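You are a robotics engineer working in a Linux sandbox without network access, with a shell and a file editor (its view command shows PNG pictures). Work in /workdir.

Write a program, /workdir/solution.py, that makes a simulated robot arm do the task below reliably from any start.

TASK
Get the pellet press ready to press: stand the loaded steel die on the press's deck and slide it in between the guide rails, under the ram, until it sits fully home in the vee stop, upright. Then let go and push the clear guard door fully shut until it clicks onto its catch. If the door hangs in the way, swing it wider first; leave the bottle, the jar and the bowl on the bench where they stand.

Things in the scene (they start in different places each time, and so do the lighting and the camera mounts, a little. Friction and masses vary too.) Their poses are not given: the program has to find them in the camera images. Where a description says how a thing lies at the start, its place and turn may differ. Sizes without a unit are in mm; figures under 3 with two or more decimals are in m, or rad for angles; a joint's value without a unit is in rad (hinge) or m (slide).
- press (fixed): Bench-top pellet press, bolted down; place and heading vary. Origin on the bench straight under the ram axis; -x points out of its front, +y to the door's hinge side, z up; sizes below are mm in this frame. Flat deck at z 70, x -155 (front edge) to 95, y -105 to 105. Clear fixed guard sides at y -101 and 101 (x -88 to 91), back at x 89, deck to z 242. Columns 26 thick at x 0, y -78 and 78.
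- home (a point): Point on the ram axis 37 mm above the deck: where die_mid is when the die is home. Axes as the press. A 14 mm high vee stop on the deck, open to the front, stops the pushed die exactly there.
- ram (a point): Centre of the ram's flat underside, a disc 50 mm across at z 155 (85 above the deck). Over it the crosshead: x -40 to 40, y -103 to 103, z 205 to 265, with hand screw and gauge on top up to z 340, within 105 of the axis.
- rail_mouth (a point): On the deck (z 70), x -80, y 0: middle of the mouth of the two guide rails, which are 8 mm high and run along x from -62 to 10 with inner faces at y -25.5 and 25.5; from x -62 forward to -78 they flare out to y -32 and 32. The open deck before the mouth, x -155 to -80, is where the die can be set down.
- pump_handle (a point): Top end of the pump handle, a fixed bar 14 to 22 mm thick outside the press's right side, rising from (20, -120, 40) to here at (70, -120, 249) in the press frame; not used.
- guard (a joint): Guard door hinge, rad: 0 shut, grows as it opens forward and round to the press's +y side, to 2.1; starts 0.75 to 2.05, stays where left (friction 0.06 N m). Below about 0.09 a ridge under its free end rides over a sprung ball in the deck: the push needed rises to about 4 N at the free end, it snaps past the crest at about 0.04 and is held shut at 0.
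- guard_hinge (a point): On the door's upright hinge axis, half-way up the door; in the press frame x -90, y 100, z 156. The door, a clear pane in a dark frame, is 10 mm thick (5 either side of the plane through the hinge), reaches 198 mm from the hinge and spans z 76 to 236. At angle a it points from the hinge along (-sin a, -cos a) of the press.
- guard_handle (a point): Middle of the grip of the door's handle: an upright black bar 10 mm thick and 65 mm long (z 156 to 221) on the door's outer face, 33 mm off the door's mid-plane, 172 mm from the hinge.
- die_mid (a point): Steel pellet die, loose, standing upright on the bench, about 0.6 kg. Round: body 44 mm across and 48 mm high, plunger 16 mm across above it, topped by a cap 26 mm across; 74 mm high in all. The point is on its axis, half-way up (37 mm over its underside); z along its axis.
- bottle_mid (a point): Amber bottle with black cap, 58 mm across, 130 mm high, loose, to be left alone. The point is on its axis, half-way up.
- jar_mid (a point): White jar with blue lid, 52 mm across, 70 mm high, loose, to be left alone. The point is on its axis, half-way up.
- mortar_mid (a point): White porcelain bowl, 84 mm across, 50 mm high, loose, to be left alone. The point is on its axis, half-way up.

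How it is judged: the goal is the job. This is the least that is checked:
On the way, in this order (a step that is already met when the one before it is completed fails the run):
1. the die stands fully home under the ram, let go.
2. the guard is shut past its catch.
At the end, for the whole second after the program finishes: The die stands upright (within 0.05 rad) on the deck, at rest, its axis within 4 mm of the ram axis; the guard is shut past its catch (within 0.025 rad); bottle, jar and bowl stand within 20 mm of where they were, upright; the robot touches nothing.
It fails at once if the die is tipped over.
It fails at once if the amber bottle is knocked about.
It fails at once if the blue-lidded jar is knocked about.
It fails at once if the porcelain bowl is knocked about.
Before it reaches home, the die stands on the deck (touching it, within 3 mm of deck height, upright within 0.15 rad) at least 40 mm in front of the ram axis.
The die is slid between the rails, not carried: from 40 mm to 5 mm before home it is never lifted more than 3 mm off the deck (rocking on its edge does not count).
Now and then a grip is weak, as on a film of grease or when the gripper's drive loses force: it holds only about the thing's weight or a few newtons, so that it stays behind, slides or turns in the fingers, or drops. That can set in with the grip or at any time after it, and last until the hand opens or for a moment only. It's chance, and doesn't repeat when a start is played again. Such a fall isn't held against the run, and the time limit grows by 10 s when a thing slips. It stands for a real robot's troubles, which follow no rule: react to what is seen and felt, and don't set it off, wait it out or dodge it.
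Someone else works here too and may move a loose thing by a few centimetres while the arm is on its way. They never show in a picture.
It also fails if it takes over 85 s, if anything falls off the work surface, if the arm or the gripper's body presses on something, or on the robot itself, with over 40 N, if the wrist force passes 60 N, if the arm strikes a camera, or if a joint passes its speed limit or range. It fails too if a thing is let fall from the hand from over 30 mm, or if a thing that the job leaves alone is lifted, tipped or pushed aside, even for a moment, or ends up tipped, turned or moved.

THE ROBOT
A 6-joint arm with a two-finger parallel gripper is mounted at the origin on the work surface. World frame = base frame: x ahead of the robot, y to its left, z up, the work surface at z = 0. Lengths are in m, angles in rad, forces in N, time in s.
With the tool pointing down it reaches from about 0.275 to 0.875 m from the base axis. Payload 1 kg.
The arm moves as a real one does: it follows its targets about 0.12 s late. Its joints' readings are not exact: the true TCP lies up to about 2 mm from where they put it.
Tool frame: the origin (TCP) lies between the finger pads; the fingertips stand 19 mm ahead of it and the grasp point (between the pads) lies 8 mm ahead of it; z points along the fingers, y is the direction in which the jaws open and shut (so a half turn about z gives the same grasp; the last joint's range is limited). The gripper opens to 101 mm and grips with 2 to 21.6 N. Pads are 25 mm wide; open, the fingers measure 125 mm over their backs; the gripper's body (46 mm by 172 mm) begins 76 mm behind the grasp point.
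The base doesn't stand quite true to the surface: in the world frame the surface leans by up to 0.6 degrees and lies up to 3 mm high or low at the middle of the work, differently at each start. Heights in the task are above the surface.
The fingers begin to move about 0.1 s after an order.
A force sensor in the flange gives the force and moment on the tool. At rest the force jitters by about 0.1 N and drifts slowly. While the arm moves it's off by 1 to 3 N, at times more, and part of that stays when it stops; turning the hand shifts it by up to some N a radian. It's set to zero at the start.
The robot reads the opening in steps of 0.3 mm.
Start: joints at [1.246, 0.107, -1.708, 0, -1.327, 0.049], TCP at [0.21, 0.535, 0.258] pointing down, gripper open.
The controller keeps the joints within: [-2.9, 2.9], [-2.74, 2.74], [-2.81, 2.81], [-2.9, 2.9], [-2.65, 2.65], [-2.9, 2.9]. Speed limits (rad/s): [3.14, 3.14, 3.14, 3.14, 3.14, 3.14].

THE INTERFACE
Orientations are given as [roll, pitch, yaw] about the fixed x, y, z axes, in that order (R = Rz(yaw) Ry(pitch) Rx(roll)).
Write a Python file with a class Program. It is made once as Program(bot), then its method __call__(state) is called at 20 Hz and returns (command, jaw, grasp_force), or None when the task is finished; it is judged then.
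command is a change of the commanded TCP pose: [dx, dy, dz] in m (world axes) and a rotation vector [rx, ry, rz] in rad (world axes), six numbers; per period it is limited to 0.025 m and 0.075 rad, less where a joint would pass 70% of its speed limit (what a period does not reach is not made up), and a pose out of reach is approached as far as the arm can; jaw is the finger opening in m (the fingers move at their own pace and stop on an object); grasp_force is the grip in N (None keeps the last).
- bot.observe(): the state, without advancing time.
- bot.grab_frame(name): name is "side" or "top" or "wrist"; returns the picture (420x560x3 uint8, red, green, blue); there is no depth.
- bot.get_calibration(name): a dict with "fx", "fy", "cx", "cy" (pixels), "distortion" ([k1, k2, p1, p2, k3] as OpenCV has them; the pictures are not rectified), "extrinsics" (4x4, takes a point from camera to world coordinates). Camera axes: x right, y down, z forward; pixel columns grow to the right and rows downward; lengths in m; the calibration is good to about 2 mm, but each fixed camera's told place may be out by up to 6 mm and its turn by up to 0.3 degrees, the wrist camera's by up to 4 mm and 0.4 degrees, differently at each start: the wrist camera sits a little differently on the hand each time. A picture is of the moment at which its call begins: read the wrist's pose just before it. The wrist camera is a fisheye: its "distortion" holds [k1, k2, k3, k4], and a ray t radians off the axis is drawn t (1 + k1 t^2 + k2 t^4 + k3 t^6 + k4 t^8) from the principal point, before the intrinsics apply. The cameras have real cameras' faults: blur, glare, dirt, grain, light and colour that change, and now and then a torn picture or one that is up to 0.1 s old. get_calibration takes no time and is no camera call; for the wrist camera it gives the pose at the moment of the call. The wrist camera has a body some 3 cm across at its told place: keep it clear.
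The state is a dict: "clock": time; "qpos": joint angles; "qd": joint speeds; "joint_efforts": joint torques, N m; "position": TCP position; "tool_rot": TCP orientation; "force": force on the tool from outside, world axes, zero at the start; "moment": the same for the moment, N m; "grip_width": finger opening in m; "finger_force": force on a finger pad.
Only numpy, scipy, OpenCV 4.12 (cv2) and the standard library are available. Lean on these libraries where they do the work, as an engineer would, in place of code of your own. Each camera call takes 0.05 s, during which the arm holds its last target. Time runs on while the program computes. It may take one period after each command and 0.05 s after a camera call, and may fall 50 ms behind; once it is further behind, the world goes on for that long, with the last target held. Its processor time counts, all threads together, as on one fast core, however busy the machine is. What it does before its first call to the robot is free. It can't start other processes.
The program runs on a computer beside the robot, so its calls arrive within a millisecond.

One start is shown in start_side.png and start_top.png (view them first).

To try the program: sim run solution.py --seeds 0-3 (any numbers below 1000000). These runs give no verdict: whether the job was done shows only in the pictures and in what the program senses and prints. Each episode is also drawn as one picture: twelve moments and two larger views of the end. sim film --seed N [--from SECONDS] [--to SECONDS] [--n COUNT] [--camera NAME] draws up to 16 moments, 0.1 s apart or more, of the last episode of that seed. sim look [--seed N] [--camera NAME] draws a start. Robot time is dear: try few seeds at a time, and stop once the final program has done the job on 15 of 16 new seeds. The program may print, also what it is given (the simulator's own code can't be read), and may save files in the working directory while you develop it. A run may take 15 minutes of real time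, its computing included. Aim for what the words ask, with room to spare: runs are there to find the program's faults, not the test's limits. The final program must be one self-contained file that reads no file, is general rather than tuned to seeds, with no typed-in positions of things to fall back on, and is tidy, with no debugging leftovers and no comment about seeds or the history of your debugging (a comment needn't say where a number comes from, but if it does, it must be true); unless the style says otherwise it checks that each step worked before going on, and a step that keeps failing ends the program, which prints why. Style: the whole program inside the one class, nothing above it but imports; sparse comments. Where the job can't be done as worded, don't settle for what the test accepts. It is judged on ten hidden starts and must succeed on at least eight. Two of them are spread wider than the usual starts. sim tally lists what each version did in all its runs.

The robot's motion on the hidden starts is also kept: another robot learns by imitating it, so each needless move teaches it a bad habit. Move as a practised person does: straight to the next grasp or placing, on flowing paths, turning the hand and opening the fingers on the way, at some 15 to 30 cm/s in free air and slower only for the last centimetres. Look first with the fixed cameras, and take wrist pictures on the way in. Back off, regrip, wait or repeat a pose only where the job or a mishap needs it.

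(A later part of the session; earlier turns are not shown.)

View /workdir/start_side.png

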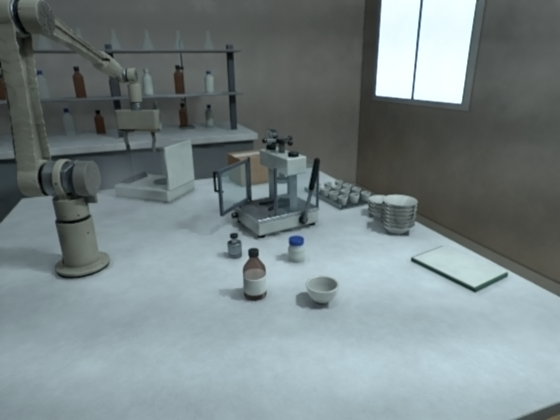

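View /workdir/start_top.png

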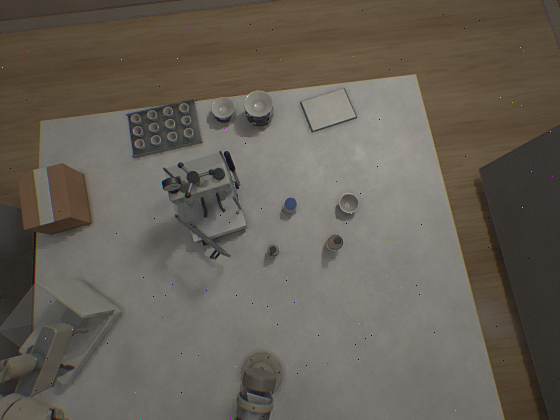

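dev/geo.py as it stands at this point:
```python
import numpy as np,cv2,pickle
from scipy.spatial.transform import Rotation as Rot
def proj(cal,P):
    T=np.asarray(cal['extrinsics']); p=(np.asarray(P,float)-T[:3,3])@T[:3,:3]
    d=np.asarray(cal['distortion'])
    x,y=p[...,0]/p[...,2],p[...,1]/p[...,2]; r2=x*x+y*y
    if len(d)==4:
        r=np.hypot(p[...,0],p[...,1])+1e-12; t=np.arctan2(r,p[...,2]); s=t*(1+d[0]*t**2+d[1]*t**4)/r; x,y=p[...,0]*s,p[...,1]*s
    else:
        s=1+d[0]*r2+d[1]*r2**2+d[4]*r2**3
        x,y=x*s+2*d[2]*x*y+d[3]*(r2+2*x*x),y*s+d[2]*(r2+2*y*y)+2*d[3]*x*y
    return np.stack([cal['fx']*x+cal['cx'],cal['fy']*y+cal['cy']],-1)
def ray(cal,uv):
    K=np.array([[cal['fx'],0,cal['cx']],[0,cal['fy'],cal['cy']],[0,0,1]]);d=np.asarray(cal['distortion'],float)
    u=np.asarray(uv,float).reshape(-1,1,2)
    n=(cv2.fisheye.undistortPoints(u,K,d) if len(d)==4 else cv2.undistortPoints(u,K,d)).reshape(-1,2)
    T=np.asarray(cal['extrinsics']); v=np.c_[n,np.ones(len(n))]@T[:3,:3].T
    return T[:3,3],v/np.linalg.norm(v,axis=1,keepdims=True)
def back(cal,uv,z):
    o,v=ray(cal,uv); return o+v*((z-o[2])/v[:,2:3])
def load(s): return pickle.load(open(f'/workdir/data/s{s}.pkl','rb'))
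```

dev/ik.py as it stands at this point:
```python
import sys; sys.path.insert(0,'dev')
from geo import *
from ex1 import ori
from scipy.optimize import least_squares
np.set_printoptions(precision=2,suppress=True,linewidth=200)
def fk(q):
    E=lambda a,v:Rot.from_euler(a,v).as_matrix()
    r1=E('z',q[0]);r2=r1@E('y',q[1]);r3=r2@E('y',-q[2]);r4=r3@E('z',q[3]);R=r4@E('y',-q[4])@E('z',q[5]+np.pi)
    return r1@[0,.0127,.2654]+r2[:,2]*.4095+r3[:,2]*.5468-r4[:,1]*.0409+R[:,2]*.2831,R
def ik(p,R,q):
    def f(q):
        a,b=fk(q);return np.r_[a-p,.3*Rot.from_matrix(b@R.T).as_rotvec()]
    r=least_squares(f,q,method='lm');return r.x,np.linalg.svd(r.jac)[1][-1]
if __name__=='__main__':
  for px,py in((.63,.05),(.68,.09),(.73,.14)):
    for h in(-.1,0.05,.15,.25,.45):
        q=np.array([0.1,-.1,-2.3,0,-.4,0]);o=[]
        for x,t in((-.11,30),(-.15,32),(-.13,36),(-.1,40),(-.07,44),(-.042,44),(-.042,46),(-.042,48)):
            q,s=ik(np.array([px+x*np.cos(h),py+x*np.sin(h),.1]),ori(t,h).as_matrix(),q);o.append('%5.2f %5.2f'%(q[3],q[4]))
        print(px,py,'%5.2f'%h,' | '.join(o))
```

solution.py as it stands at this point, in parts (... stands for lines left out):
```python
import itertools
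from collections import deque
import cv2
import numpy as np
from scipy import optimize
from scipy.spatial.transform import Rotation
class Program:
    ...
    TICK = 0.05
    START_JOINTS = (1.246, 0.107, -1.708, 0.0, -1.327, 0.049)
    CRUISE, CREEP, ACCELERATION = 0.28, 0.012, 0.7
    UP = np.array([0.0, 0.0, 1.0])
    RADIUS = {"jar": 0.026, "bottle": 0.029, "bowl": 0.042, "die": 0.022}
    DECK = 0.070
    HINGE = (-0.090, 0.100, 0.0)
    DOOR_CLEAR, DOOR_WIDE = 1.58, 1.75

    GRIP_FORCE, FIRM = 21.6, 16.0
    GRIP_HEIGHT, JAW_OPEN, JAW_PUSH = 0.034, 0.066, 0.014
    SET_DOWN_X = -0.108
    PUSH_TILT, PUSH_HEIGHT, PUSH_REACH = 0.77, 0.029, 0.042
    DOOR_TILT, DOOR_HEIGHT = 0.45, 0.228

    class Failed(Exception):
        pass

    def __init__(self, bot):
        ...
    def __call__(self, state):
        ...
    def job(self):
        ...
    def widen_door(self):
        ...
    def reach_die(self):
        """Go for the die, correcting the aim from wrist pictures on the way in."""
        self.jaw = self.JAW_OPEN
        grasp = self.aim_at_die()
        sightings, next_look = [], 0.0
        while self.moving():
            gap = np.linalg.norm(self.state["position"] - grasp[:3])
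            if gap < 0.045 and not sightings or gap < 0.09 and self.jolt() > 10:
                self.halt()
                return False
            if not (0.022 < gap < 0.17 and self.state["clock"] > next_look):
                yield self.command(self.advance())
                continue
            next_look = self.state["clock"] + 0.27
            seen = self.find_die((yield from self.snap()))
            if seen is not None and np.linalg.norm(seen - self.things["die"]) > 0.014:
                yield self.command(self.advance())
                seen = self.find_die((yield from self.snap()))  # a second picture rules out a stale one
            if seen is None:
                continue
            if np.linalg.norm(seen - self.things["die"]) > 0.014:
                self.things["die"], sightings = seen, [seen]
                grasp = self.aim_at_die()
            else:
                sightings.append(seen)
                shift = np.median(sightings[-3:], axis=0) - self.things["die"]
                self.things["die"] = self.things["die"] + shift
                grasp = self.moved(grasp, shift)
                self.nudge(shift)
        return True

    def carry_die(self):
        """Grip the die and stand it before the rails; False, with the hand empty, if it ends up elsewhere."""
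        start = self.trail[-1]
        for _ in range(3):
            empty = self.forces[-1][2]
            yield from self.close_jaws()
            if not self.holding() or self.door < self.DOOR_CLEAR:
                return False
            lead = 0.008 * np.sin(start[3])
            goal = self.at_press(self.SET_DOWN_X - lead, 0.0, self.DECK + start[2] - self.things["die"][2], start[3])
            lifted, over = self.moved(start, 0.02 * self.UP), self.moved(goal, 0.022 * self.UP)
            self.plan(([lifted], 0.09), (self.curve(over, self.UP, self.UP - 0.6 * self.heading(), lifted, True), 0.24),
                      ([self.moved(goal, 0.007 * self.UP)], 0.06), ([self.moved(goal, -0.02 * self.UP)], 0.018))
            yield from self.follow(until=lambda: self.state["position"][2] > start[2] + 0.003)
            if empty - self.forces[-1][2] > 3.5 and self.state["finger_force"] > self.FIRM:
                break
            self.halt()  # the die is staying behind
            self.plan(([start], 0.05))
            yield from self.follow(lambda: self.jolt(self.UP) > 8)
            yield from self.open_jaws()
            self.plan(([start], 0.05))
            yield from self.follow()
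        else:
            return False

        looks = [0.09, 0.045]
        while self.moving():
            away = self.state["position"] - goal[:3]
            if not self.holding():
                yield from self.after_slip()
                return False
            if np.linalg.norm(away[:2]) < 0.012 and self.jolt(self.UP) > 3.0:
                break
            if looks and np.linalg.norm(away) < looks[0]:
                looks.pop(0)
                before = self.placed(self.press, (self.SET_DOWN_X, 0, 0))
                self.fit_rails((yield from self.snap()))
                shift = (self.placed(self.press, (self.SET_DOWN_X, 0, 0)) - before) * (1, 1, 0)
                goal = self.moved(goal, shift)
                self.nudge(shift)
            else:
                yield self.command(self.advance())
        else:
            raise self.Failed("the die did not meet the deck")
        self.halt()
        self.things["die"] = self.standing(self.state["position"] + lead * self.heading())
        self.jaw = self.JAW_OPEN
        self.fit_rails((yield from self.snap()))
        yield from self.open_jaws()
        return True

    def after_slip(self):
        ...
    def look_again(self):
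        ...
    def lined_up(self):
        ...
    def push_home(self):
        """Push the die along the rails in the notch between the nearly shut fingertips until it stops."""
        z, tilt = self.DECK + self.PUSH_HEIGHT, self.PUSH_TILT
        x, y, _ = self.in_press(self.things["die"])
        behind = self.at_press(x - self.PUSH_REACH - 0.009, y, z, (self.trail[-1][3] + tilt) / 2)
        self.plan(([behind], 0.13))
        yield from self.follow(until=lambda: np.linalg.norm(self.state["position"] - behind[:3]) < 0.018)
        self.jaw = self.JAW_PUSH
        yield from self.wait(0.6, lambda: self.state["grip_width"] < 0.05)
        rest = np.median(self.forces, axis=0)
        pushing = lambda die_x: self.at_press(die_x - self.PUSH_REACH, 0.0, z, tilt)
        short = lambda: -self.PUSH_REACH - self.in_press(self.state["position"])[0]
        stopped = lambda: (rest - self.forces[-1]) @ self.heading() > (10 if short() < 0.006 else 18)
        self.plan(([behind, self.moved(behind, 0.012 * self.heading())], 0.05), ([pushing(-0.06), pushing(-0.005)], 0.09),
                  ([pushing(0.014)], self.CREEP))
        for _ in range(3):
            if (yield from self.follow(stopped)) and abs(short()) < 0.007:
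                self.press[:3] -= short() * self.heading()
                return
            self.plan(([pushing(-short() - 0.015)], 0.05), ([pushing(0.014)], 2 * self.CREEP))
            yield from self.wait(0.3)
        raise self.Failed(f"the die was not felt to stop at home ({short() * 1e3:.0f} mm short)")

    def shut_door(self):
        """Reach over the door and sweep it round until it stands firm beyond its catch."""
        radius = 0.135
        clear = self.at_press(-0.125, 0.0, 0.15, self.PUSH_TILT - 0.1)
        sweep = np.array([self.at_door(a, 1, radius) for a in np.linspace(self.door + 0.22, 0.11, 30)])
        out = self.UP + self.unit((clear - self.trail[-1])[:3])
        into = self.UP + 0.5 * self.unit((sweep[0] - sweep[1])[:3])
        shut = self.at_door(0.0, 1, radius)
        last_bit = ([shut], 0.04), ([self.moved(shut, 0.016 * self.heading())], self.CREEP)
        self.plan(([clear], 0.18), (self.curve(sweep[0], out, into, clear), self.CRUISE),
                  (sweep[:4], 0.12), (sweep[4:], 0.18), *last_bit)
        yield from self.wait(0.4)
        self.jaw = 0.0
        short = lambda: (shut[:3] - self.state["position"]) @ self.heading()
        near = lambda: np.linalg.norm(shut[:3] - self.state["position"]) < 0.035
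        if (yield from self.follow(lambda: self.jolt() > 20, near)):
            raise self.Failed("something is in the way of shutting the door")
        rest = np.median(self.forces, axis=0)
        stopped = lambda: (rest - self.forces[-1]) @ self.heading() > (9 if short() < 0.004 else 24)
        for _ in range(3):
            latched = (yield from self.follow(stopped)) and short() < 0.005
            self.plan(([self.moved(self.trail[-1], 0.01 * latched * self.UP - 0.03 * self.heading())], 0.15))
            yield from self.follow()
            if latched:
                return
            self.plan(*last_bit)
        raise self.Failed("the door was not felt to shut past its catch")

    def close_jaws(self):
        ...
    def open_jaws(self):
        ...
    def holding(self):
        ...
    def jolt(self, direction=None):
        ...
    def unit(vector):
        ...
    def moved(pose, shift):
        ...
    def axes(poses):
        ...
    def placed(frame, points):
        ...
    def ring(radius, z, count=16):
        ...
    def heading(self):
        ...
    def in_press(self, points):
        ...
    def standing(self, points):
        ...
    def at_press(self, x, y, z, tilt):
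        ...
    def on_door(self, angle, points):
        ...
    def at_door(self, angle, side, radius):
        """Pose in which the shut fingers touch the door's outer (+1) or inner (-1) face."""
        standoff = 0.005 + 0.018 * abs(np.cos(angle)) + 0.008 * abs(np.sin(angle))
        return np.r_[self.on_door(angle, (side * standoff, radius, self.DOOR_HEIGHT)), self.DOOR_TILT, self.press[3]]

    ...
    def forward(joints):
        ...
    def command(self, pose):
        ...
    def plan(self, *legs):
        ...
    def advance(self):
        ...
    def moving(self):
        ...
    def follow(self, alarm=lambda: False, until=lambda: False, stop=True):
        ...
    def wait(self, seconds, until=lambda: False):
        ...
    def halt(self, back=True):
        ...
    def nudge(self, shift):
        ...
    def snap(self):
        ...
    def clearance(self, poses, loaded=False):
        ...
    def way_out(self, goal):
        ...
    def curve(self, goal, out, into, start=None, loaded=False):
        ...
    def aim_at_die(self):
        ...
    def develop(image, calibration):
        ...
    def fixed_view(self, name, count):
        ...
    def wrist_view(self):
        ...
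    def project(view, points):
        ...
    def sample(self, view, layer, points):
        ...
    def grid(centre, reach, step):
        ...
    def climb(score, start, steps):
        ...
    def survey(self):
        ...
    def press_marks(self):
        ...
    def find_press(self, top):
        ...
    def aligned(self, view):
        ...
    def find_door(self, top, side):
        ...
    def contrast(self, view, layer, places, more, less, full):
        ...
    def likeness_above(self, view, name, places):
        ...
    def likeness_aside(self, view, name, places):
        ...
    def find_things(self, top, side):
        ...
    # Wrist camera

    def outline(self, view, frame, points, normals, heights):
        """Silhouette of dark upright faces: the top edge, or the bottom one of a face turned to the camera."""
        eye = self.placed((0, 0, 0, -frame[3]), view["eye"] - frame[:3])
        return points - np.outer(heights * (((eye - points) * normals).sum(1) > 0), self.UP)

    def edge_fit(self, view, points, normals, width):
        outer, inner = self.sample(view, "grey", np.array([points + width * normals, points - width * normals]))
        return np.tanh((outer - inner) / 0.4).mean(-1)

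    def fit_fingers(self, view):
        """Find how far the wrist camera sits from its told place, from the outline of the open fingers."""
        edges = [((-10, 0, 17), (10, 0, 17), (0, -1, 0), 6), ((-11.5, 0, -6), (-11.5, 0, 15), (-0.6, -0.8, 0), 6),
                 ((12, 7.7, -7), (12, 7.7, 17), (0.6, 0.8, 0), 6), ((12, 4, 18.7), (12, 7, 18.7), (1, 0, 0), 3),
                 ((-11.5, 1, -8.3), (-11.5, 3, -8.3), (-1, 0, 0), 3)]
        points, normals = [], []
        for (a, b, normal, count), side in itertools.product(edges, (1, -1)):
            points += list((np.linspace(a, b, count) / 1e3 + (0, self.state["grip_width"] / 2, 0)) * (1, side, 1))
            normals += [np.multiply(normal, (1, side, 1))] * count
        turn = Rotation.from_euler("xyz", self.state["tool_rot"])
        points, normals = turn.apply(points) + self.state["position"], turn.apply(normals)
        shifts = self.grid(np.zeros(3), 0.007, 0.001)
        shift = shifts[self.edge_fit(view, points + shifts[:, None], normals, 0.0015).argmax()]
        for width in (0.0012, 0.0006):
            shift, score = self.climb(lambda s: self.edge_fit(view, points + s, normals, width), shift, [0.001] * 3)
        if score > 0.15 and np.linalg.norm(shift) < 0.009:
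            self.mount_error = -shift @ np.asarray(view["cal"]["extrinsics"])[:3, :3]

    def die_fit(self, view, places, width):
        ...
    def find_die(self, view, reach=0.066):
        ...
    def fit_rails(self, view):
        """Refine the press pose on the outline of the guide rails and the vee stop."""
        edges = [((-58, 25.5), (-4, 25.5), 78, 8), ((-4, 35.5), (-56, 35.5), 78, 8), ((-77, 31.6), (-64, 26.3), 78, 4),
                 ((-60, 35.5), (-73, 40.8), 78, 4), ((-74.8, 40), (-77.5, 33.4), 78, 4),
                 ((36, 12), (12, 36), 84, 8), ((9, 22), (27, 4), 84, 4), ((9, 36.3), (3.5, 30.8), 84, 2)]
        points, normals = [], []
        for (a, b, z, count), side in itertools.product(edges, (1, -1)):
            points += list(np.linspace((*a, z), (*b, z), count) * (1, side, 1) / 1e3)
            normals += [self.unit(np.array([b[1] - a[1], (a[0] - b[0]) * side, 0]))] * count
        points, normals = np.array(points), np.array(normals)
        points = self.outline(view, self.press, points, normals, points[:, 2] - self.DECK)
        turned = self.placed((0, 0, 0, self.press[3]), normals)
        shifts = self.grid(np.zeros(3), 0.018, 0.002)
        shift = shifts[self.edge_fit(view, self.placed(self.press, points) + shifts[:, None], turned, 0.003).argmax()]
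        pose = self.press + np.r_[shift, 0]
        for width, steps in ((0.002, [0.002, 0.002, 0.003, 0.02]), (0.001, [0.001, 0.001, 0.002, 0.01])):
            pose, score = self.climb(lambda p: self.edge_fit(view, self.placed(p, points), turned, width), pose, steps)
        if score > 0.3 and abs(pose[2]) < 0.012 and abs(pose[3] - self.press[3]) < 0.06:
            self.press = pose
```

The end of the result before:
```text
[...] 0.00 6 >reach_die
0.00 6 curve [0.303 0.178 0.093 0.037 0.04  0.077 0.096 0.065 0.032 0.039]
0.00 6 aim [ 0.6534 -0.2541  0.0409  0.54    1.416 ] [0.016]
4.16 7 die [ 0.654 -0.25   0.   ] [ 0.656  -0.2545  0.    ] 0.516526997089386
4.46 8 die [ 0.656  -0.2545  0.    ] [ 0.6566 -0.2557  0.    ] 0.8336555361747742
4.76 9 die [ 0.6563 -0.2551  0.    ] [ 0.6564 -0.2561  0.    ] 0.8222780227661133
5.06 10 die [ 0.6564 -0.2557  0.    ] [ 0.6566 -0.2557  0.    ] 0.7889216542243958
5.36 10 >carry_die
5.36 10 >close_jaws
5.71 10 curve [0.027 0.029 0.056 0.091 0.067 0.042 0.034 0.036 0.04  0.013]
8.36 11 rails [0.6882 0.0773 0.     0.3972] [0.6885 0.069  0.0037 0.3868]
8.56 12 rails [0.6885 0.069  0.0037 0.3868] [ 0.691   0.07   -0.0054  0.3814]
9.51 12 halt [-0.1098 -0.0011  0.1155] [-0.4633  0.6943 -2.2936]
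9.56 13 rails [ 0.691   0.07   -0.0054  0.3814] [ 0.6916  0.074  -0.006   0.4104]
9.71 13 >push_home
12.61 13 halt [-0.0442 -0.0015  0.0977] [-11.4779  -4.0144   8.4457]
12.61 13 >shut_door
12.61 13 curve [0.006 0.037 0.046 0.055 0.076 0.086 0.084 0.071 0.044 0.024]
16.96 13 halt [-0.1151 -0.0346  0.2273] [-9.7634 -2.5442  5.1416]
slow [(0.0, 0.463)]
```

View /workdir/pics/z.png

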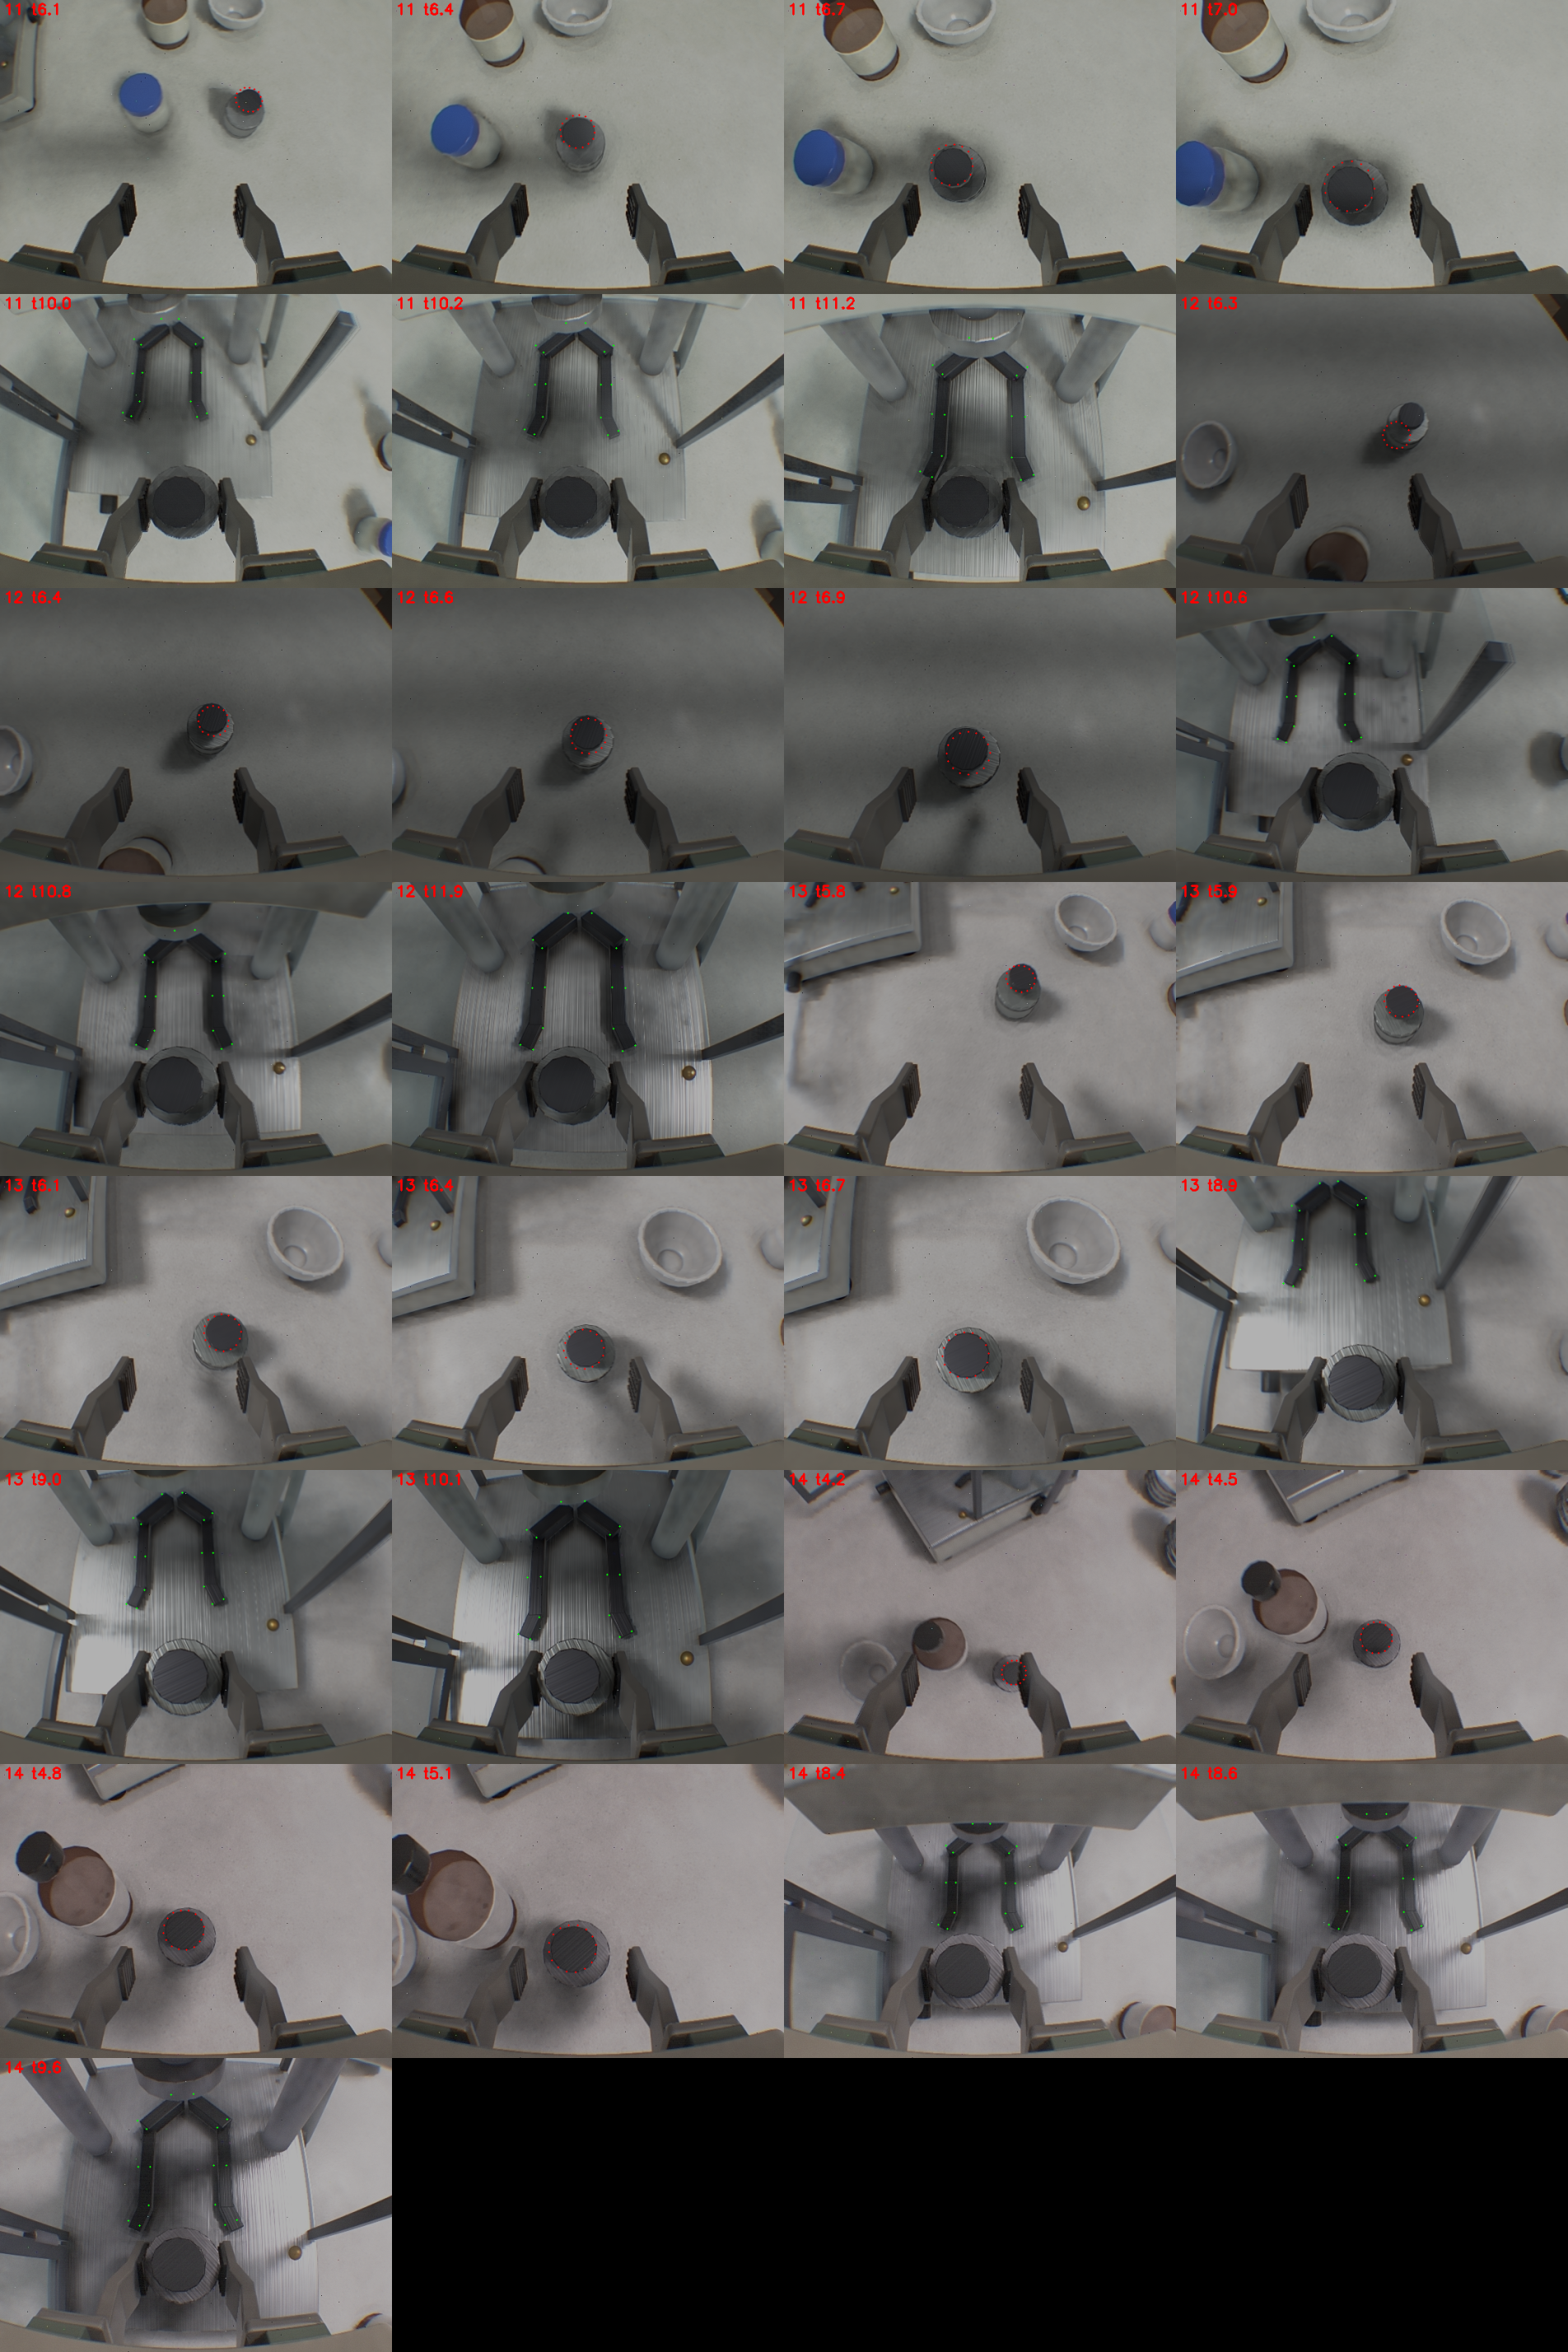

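```bash
cd /workdir; cat > dev/rl.py <<'E'
import sys; sys.path.insert(0,'dev'); sys.path.insert(0,'.')
from geo import *
from solution import Program
np.set_printoptions(precision=4,suppress=True,linewidth=220)
ims=[]
for s in sys.argv[1].split(','):
    log,fr,ev=pickle.load(open(f'data/r{s}.pkl','rb'))
    p=Program(None);p.state=fr[0][1];p.fit_fingers(p.develop(fr[0][3],fr[0][2]))
    R=[e for e in ev if e[2]=='rails'];p.press=R[0][3].copy()
    home=[l[0]['position'] for l in log if l[2]=='push_home'][-1]
    o=s
    for e in R:
        n,st,cal,im=fr[e[1]];v=p.develop(im,cal);v['eye']=v['eye']+cal['extrinsics'][:3,:3]@p.mount_error
        p.fit_rails(v);o+=' | %s %.3f'%((p.in_press(home)*1e3).round(1)[:2],p.press[3])+' z%.1f'%(p.press[2]*1e3)
    print(o)
    X,Y=np.meshgrid(np.arange(.05,-.11,-.00025),np.arange(.11,-.11,-.00025),indexing='ij')
    u,w=p.project(v,p.placed(p.press,np.stack([X,Y,X*0+.078],-1)));r=cv2.remap(im,u.astype('f4'),w.astype('f4'),cv2.INTER_CUBIC)
    r=np.clip(r*1.5,0,255).astype('u1')
    for k in(1,-1):
        for poly in([(10,25.5),(-62,25.5),(-78,32),(-74.2,41.3),(-58.2,35.5),(10,35.5)],):
            cv2.polylines(r,[np.int32([((110-y*k)*4,(50-x)*4) for x,y in poly])],False,(0,255,0))
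    ims.append(r[...,::-1])
while len(ims)%2: ims.append(ims[0]*0)
cv2.imwrite('pics/z.png',np.vstack([np.hstack(ims[i:i+2]) for i in range(0,min(len(ims),6),2)]))
E
python3 dev/rl.py 11,12,13,14
```

View /workdir/pics/z.png

```text
11 | [-37.2  -0.1] 0.025 z0.4 | [-47.4  -4.2] 0.026 z-6.2 | [-37.3  -0.1] 0.019 z1.2
12 | [-36.5  -0.6] 0.110 z2.7 | [-37.4  -0.8] 0.101 z3.4 | [-37.6  -0.7] 0.094 z3.6
13 | [-35.7  -1.1] 0.158 z4.9 | [-36.5  -0.9] 0.153 z5.3 | [-37.   -0.8] 0.138 z5.2
14 | [-39.5   1. ] 0.387 z3.7 | [-42.2   0.7] 0.381 z-5.4 | [-44.3  -1.5] 0.410 z-6.0
```

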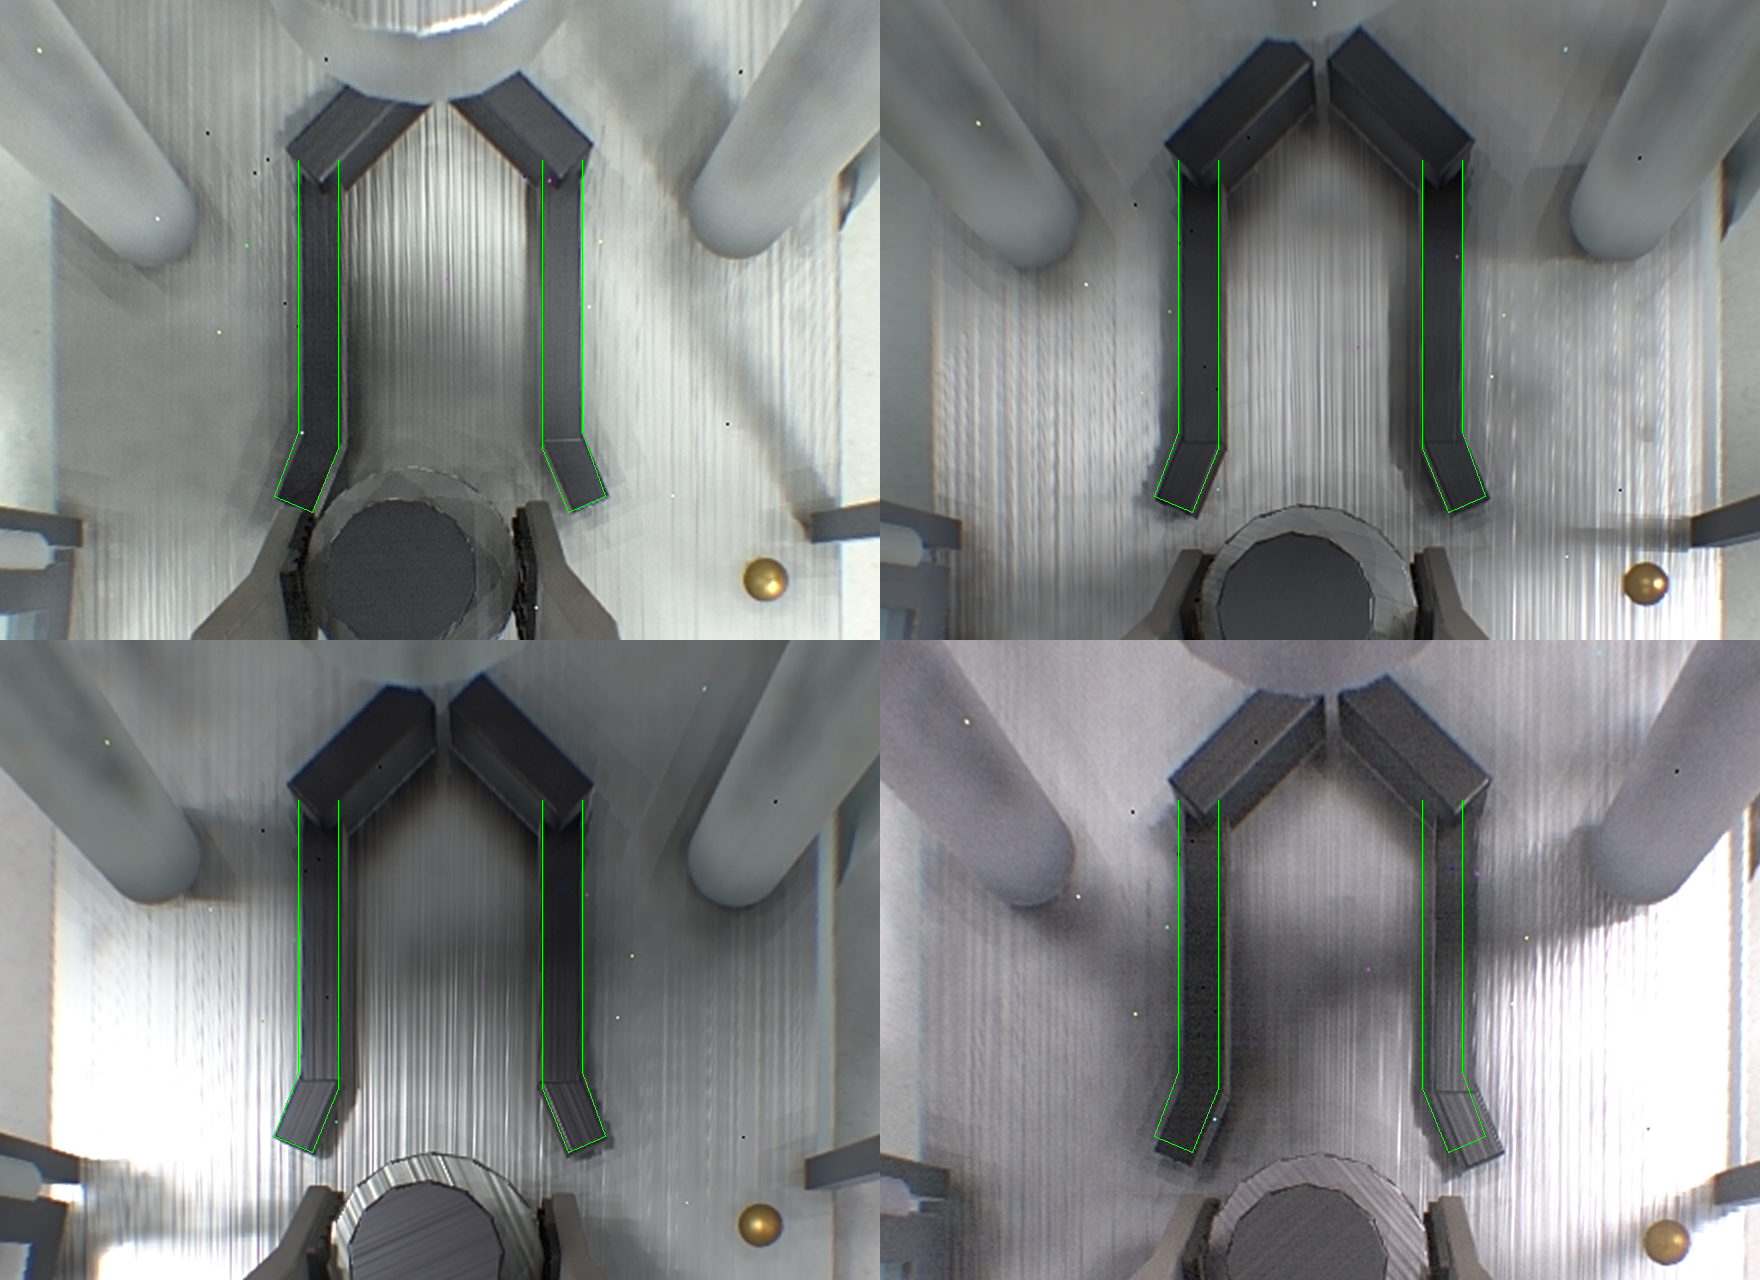

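```bash
cd /workdir; python3 - <<'E'
s=open('solution.py').read()
a=s.index("        turned = self.placed((0, 0, 0, self.press[3]), normals)")
s=s[:a]+'''        turned = self.placed((0, 0, 0, self.press[3]), normals)
        spokes = self.ring(1, 0, 12)
        ball = (-0.0950, -0.0830, 0.073) + 0.0056 * spokes

        def fit(pose, width, shifts=0.0):
            rails = self.edge_fit(view, "grey", self.placed(pose, points) + shifts, turned, width)
            brass = self.edge_fit(view, "amber", self.placed(pose, ball) + shifts, -self.placed((0, 0, 0, pose[3]), spokes), width)
            return rails + 0.3 * brass - (pose[2] / 0.03) ** 2

        shifts = self.grid(np.zeros(3), 0.018, 0.002)
        pose = self.press + np.r_[shifts[fit(self.press, 0.003, shifts[:, None]).argmax()], 0]
        for width, steps in ((0.0016, [0.002, 0.002, 0.003, 0.02]), (0.0007, [0.001, 0.001, 0.002, 0.01])):
            pose, score = self.climb(lambda p: fit(p, width), pose, steps)
        self.score = score
        return pose if score > 0.25 and abs(pose[3] - self.press[3]) < 0.08 else self.press
'''
s=s.replace('"""Refine the press pose on the outline of the guide rails and the vee stop."""','"""The press pose, refined on the outline of the rails, the vee stop and the brass ball of the catch."""')
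s=s.replace('''def edge_fit(self, view, points, normals, width):
        outer, inner = self.sample(view, "grey",''','''def edge_fit(self, view, layer, points, normals, width):
        outer, inner = self.sample(view, layer,''')
s=s.replace("self.edge_fit(view, points +",'self.edge_fit(view, "grey", points +')
s=s.replace('''        looks = [0.09, 0.045]
''','''        looks, fits = [0.09, 0.045], [self.press]
''').replace('''                self.fit_rails((yield from self.snap()))
                shift''','''                fits.append(self.fit_rails((yield from self.snap())))
                self.press = np.median(fits, axis=0)
                shift''').replace('''        self.fit_rails((yield from self.snap()))
        yield from self.open''','''        self.press = self.fit_rails((yield from self.snap()))
        yield from self.open''')
s=s.replace('''                self.things["die"] = self.things["die"] + shift
''','''                self.things = {name: place + shift for name, place in self.things.items()}  # the top camera's error
''')
s=s.replace("0.77, 0.029, 0.042","0.82, 0.029, 0.037").replace("0.005 + 0.018 * abs","0.005 + 0.017 * abs")
s=s.replace("and abs(short()) < 0.007","and short() < 0.012").replace("last_bit = ([shut], 0.04), ([self.moved(shut, 0.016 * self.heading())], self.CREEP)","last_bit = [([self.moved(shut, past * self.heading())], speed) for past, speed in ((-0.003, 0.04), (0.016, self.CREEP))]")
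open('solution.py','w').write(s)
w=open('dev/wrap.txt').read()
w=w.replace("s.note('rails', g, s.press.copy())","s.note('rails', g, r.copy(), getattr(s,'score',0))")
open('dev/wrap.txt','w').write(w)
w=open('dev/rl.py').read()
w=w.replace("p.fit_rails(v);o+=","p.press=R[0][3].copy();p.press=p.fit_rails(v);o+=").replace("' z%.1f'%(p.press[2]*1e3)","' z%.1f s%.2f'%(p.press[2]*1e3,getattr(p,'score',0))")
w=w.replace("    ims.append(r","    am=v['amber'];G=p.grid(np.array([-.095,-.083,.073]),.009,.0003);a=p.sample(v,'amber',p.placed(p.press,G));k=a>.5*(a.max()+np.median(a[:60]));print('   ball',G[k].mean(0),np.sqrt(k.sum()*.09/np.pi))\n    ims.append(r")
open('dev/rl.py','w').write(w)
E
python3 dev/rl.py 11,12,13,14
cat > dev/push.py <<'E'
import sys; sys.path.insert(0,'dev'); sys.path.insert(0,'.')
from geo import *
from ik import ik
from solution import Program
np.set_printoptions(precision=3,suppress=True,linewidth=220)
for px,py in((.62,.03),(.68,.09),(.74,.15)):
  for h in(-.15,0,.05,.1,.15,.2,.3,.55):
    p=Program(None);p.press=np.array([px,py,0,h]);a=p.at_press(-.112,0,.11,.54)
    p.joints=ik(a[:3],p.axes(a),np.array([0.1,-.1,-2.3,0,-.4,0]))[0];p.trail.extend([a]*5);T=p.PUSH_TILT
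    p.plan(([p.at_press(-.155,0,.099,(T+.54)/2)],.13),([p.at_press(-.097,0,.099,T),p.at_press(-.042,0,.099,T)],.09),([p.at_press(-.037,0,.099,T)],.012),([p.at_press(-.125,0,.15,T-.1)],.18),([p.at_press(-.22,.08,.3,.5)],.28))
    Q=[];C=[];B=[];E=[]
    while p.moving():
        w=p.advance();p.command(w);x,R,_=p.forward(p.joints);Q.append(p.joints);C.append(p.in_press(x+R@[.08,.008,-.127]));E.append(np.linalg.norm(x-w[:3]))
        b=p.in_press(x+np.array([(i,j,k) for i in(-.023,.023) for j in(-.086,.086) for k in(-.068,-.1)])@R.T);B.append(abs(b[:,1]).max() if p.in_press(x)[0]>-.08 else 0)
    Q=np.array(Q);print(px,h,'camx %.0f bodyy %.1f q4 %.2f..%.2f q5max %.2f dq %.3f poserr %.1f end'%(np.array(C)[:,0].max()*1e3,max(B)*1e3,Q[:,3].min(),Q[:,3].max(),Q[:,4].max(),abs(np.diff(Q,axis=0)).max(),max(E)*1e3),Q[-1,3:5])
E
python3 dev/push.py
```

```text
11 | [-36.2   0.1] 0.022 z1.4 s0.49 | [-47.   -4.3] 0.022 z-5.6 s0.59 | [-37.3   0. ] 0.023 z1.1 s0.67
   ball [-0.0948 -0.0825  0.073 ] 5.169959491413149
12 | [-36.   -0.1] 0.104 z3.6 s0.61 | [-36.9  -0.5] 0.100 z4.0 s0.63 | [-37.5  -0.5] 0.093 z3.6 s0.76
   ball [-0.095  -0.0823  0.073 ] 4.8938365150941046
13 | [-35.8  -1.2] 0.135 z4.0 s0.48 | [-36.5  -0.9] 0.132 z4.2 s0.56 | [-37.3  -0.8] 0.132 z3.3 s0.61
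   ball [-0.0954 -0.0827  0.073 ] 5.0209703231304035
14 | [-39.3   1.2] 0.402 z2.7 s0.48 | [-42.2   1.3] 0.401 z-5.5 s0.44 | [-39.6   0.9] 0.400 z3.0 s0.52
   ball [-0.0947 -0.0826  0.073 ] 5.023822337176422
0.62 -0.15 camx -74 bodyy 86.9 q4 -1.78..-0.38 q5max -0.21 dq 0.100 poserr 1.3 end [-0.379 -1.082]
0.62 0 camx -70 bodyy 92.1 q4 -0.92..-0.20 q5max -0.00 dq 0.063 poserr 0.1 end [-0.26  -1.057]
0.62 0.05 camx -77 bodyy 89.7 q4 -0.38..0.11 q5max 0.02 dq 0.071 poserr 0.1 end [-0.21  -1.053]
0.62 0.1 camx -77 bodyy 86.6 q4 -0.15..0.05 q5max 0.02 dq 0.056 poserr 0.0 end [-0.154 -1.052]
0.62 0.15 camx -74 bodyy 88.1 q4 -0.09..0.86 q5max -0.09 dq 0.079 poserr 0.1 end [-0.094 -1.053]
0.62 0.2 camx -75 bodyy 86.5 q4 -0.03..1.12 q5max -0.18 dq 0.080 poserr 0.0 end [-0.031 -1.058]
0.62 0.3 camx -75 bodyy 86.1 q4 0.10..1.24 q5max -0.31 dq 0.068 poserr 0.0 end [ 0.1  -1.08]
0.62 0.55 camx -76 bodyy 86.1 q4 0.37..1.21 q5max -0.58 dq 0.057 poserr 0.0 end [ 0.367 -1.185]
0.68 -0.15 camx -75 bodyy 86.5 q4 -1.65..-0.41 q5max -0.29 dq 0.075 poserr 0.0 end [-0.41 -1.02]
0.68 0 camx -72 bodyy 87.3 q4 -1.82..-0.31 q5max -0.13 dq 0.100 poserr 4.3 end [-0.309 -0.976]
0.68 0.05 camx -68 bodyy 86.6 q4 -1.61..-0.25 q5max -0.07 dq 0.100 poserr 5.0 end [-0.265 -0.965]
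0.68 0.1 camx -77 bodyy 91.9 q4 -0.62..0.15 q5max 0.02 dq 0.100 poserr 0.9 end [-0.217 -0.957]
0.68 0.15 camx -76 bodyy 88.0 q4 -0.19..0.06 q5max 0.03 dq 0.052 poserr 0.0 end [-0.165 -0.953]
0.68 0.2 camx -77 bodyy 88.4 q4 -0.11..0.25 q5max 0.02 dq 0.050 poserr 0.0 end [-0.108 -0.951]
0.68 0.3 camx -75 bodyy 86.3 q4 0.01..1.17 q5max -0.19 dq 0.066 poserr 0.0 end [ 0.012 -0.96 ]
0.68 0.55 camx -76 bodyy 86.1 q4 0.29..1.22 q5max -0.47 dq 0.061 poserr 0.0 end [ 0.294 -1.048]
0.74 -0.15 camx -75 bodyy 86.4 q4 -1.52..-0.43 q5max -0.35 dq 0.073 poserr 0.0 end [-0.427 -0.996]
0.74 0 camx -74 bodyy 86.7 q4 -1.69..-0.34 q5max -0.20 dq 0.080 poserr 0.0 end [-0.34  -0.934]
0.74 0.05 camx -73 bodyy 86.9 q4 -1.72..-0.30 q5max -0.14 dq 0.095 poserr 0.1 end [-0.303 -0.918]
0.74 0.1 camx -71 bodyy 86.6 q4 -1.60..-0.26 q5max -0.09 dq 0.100 poserr 0.5 end [-0.26  -0.904]
0.74 0.15 camx -71 bodyy 91.0 q4 -0.75..-0.17 q5max -0.02 dq 0.053 poserr 0.1 end [-0.213 -0.894]
0.74 0.2 camx -76 bodyy 89.1 q4 -0.30..-0.06 q5max 0.02 dq 0.048 poserr 0.0 end [-0.162 -0.887]
0.74 0.3 camx -75 bodyy 87.3 q4 -0.05..0.79 q5max -0.10 dq 0.049 poserr 0.0 end [-0.051 -0.884]
0.74 0.55 camx -76 bodyy 86.1 q4 0.23..1.20 q5max -0.39 dq 0.063 poserr 0.0 end [ 0.231 -0.949]
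```

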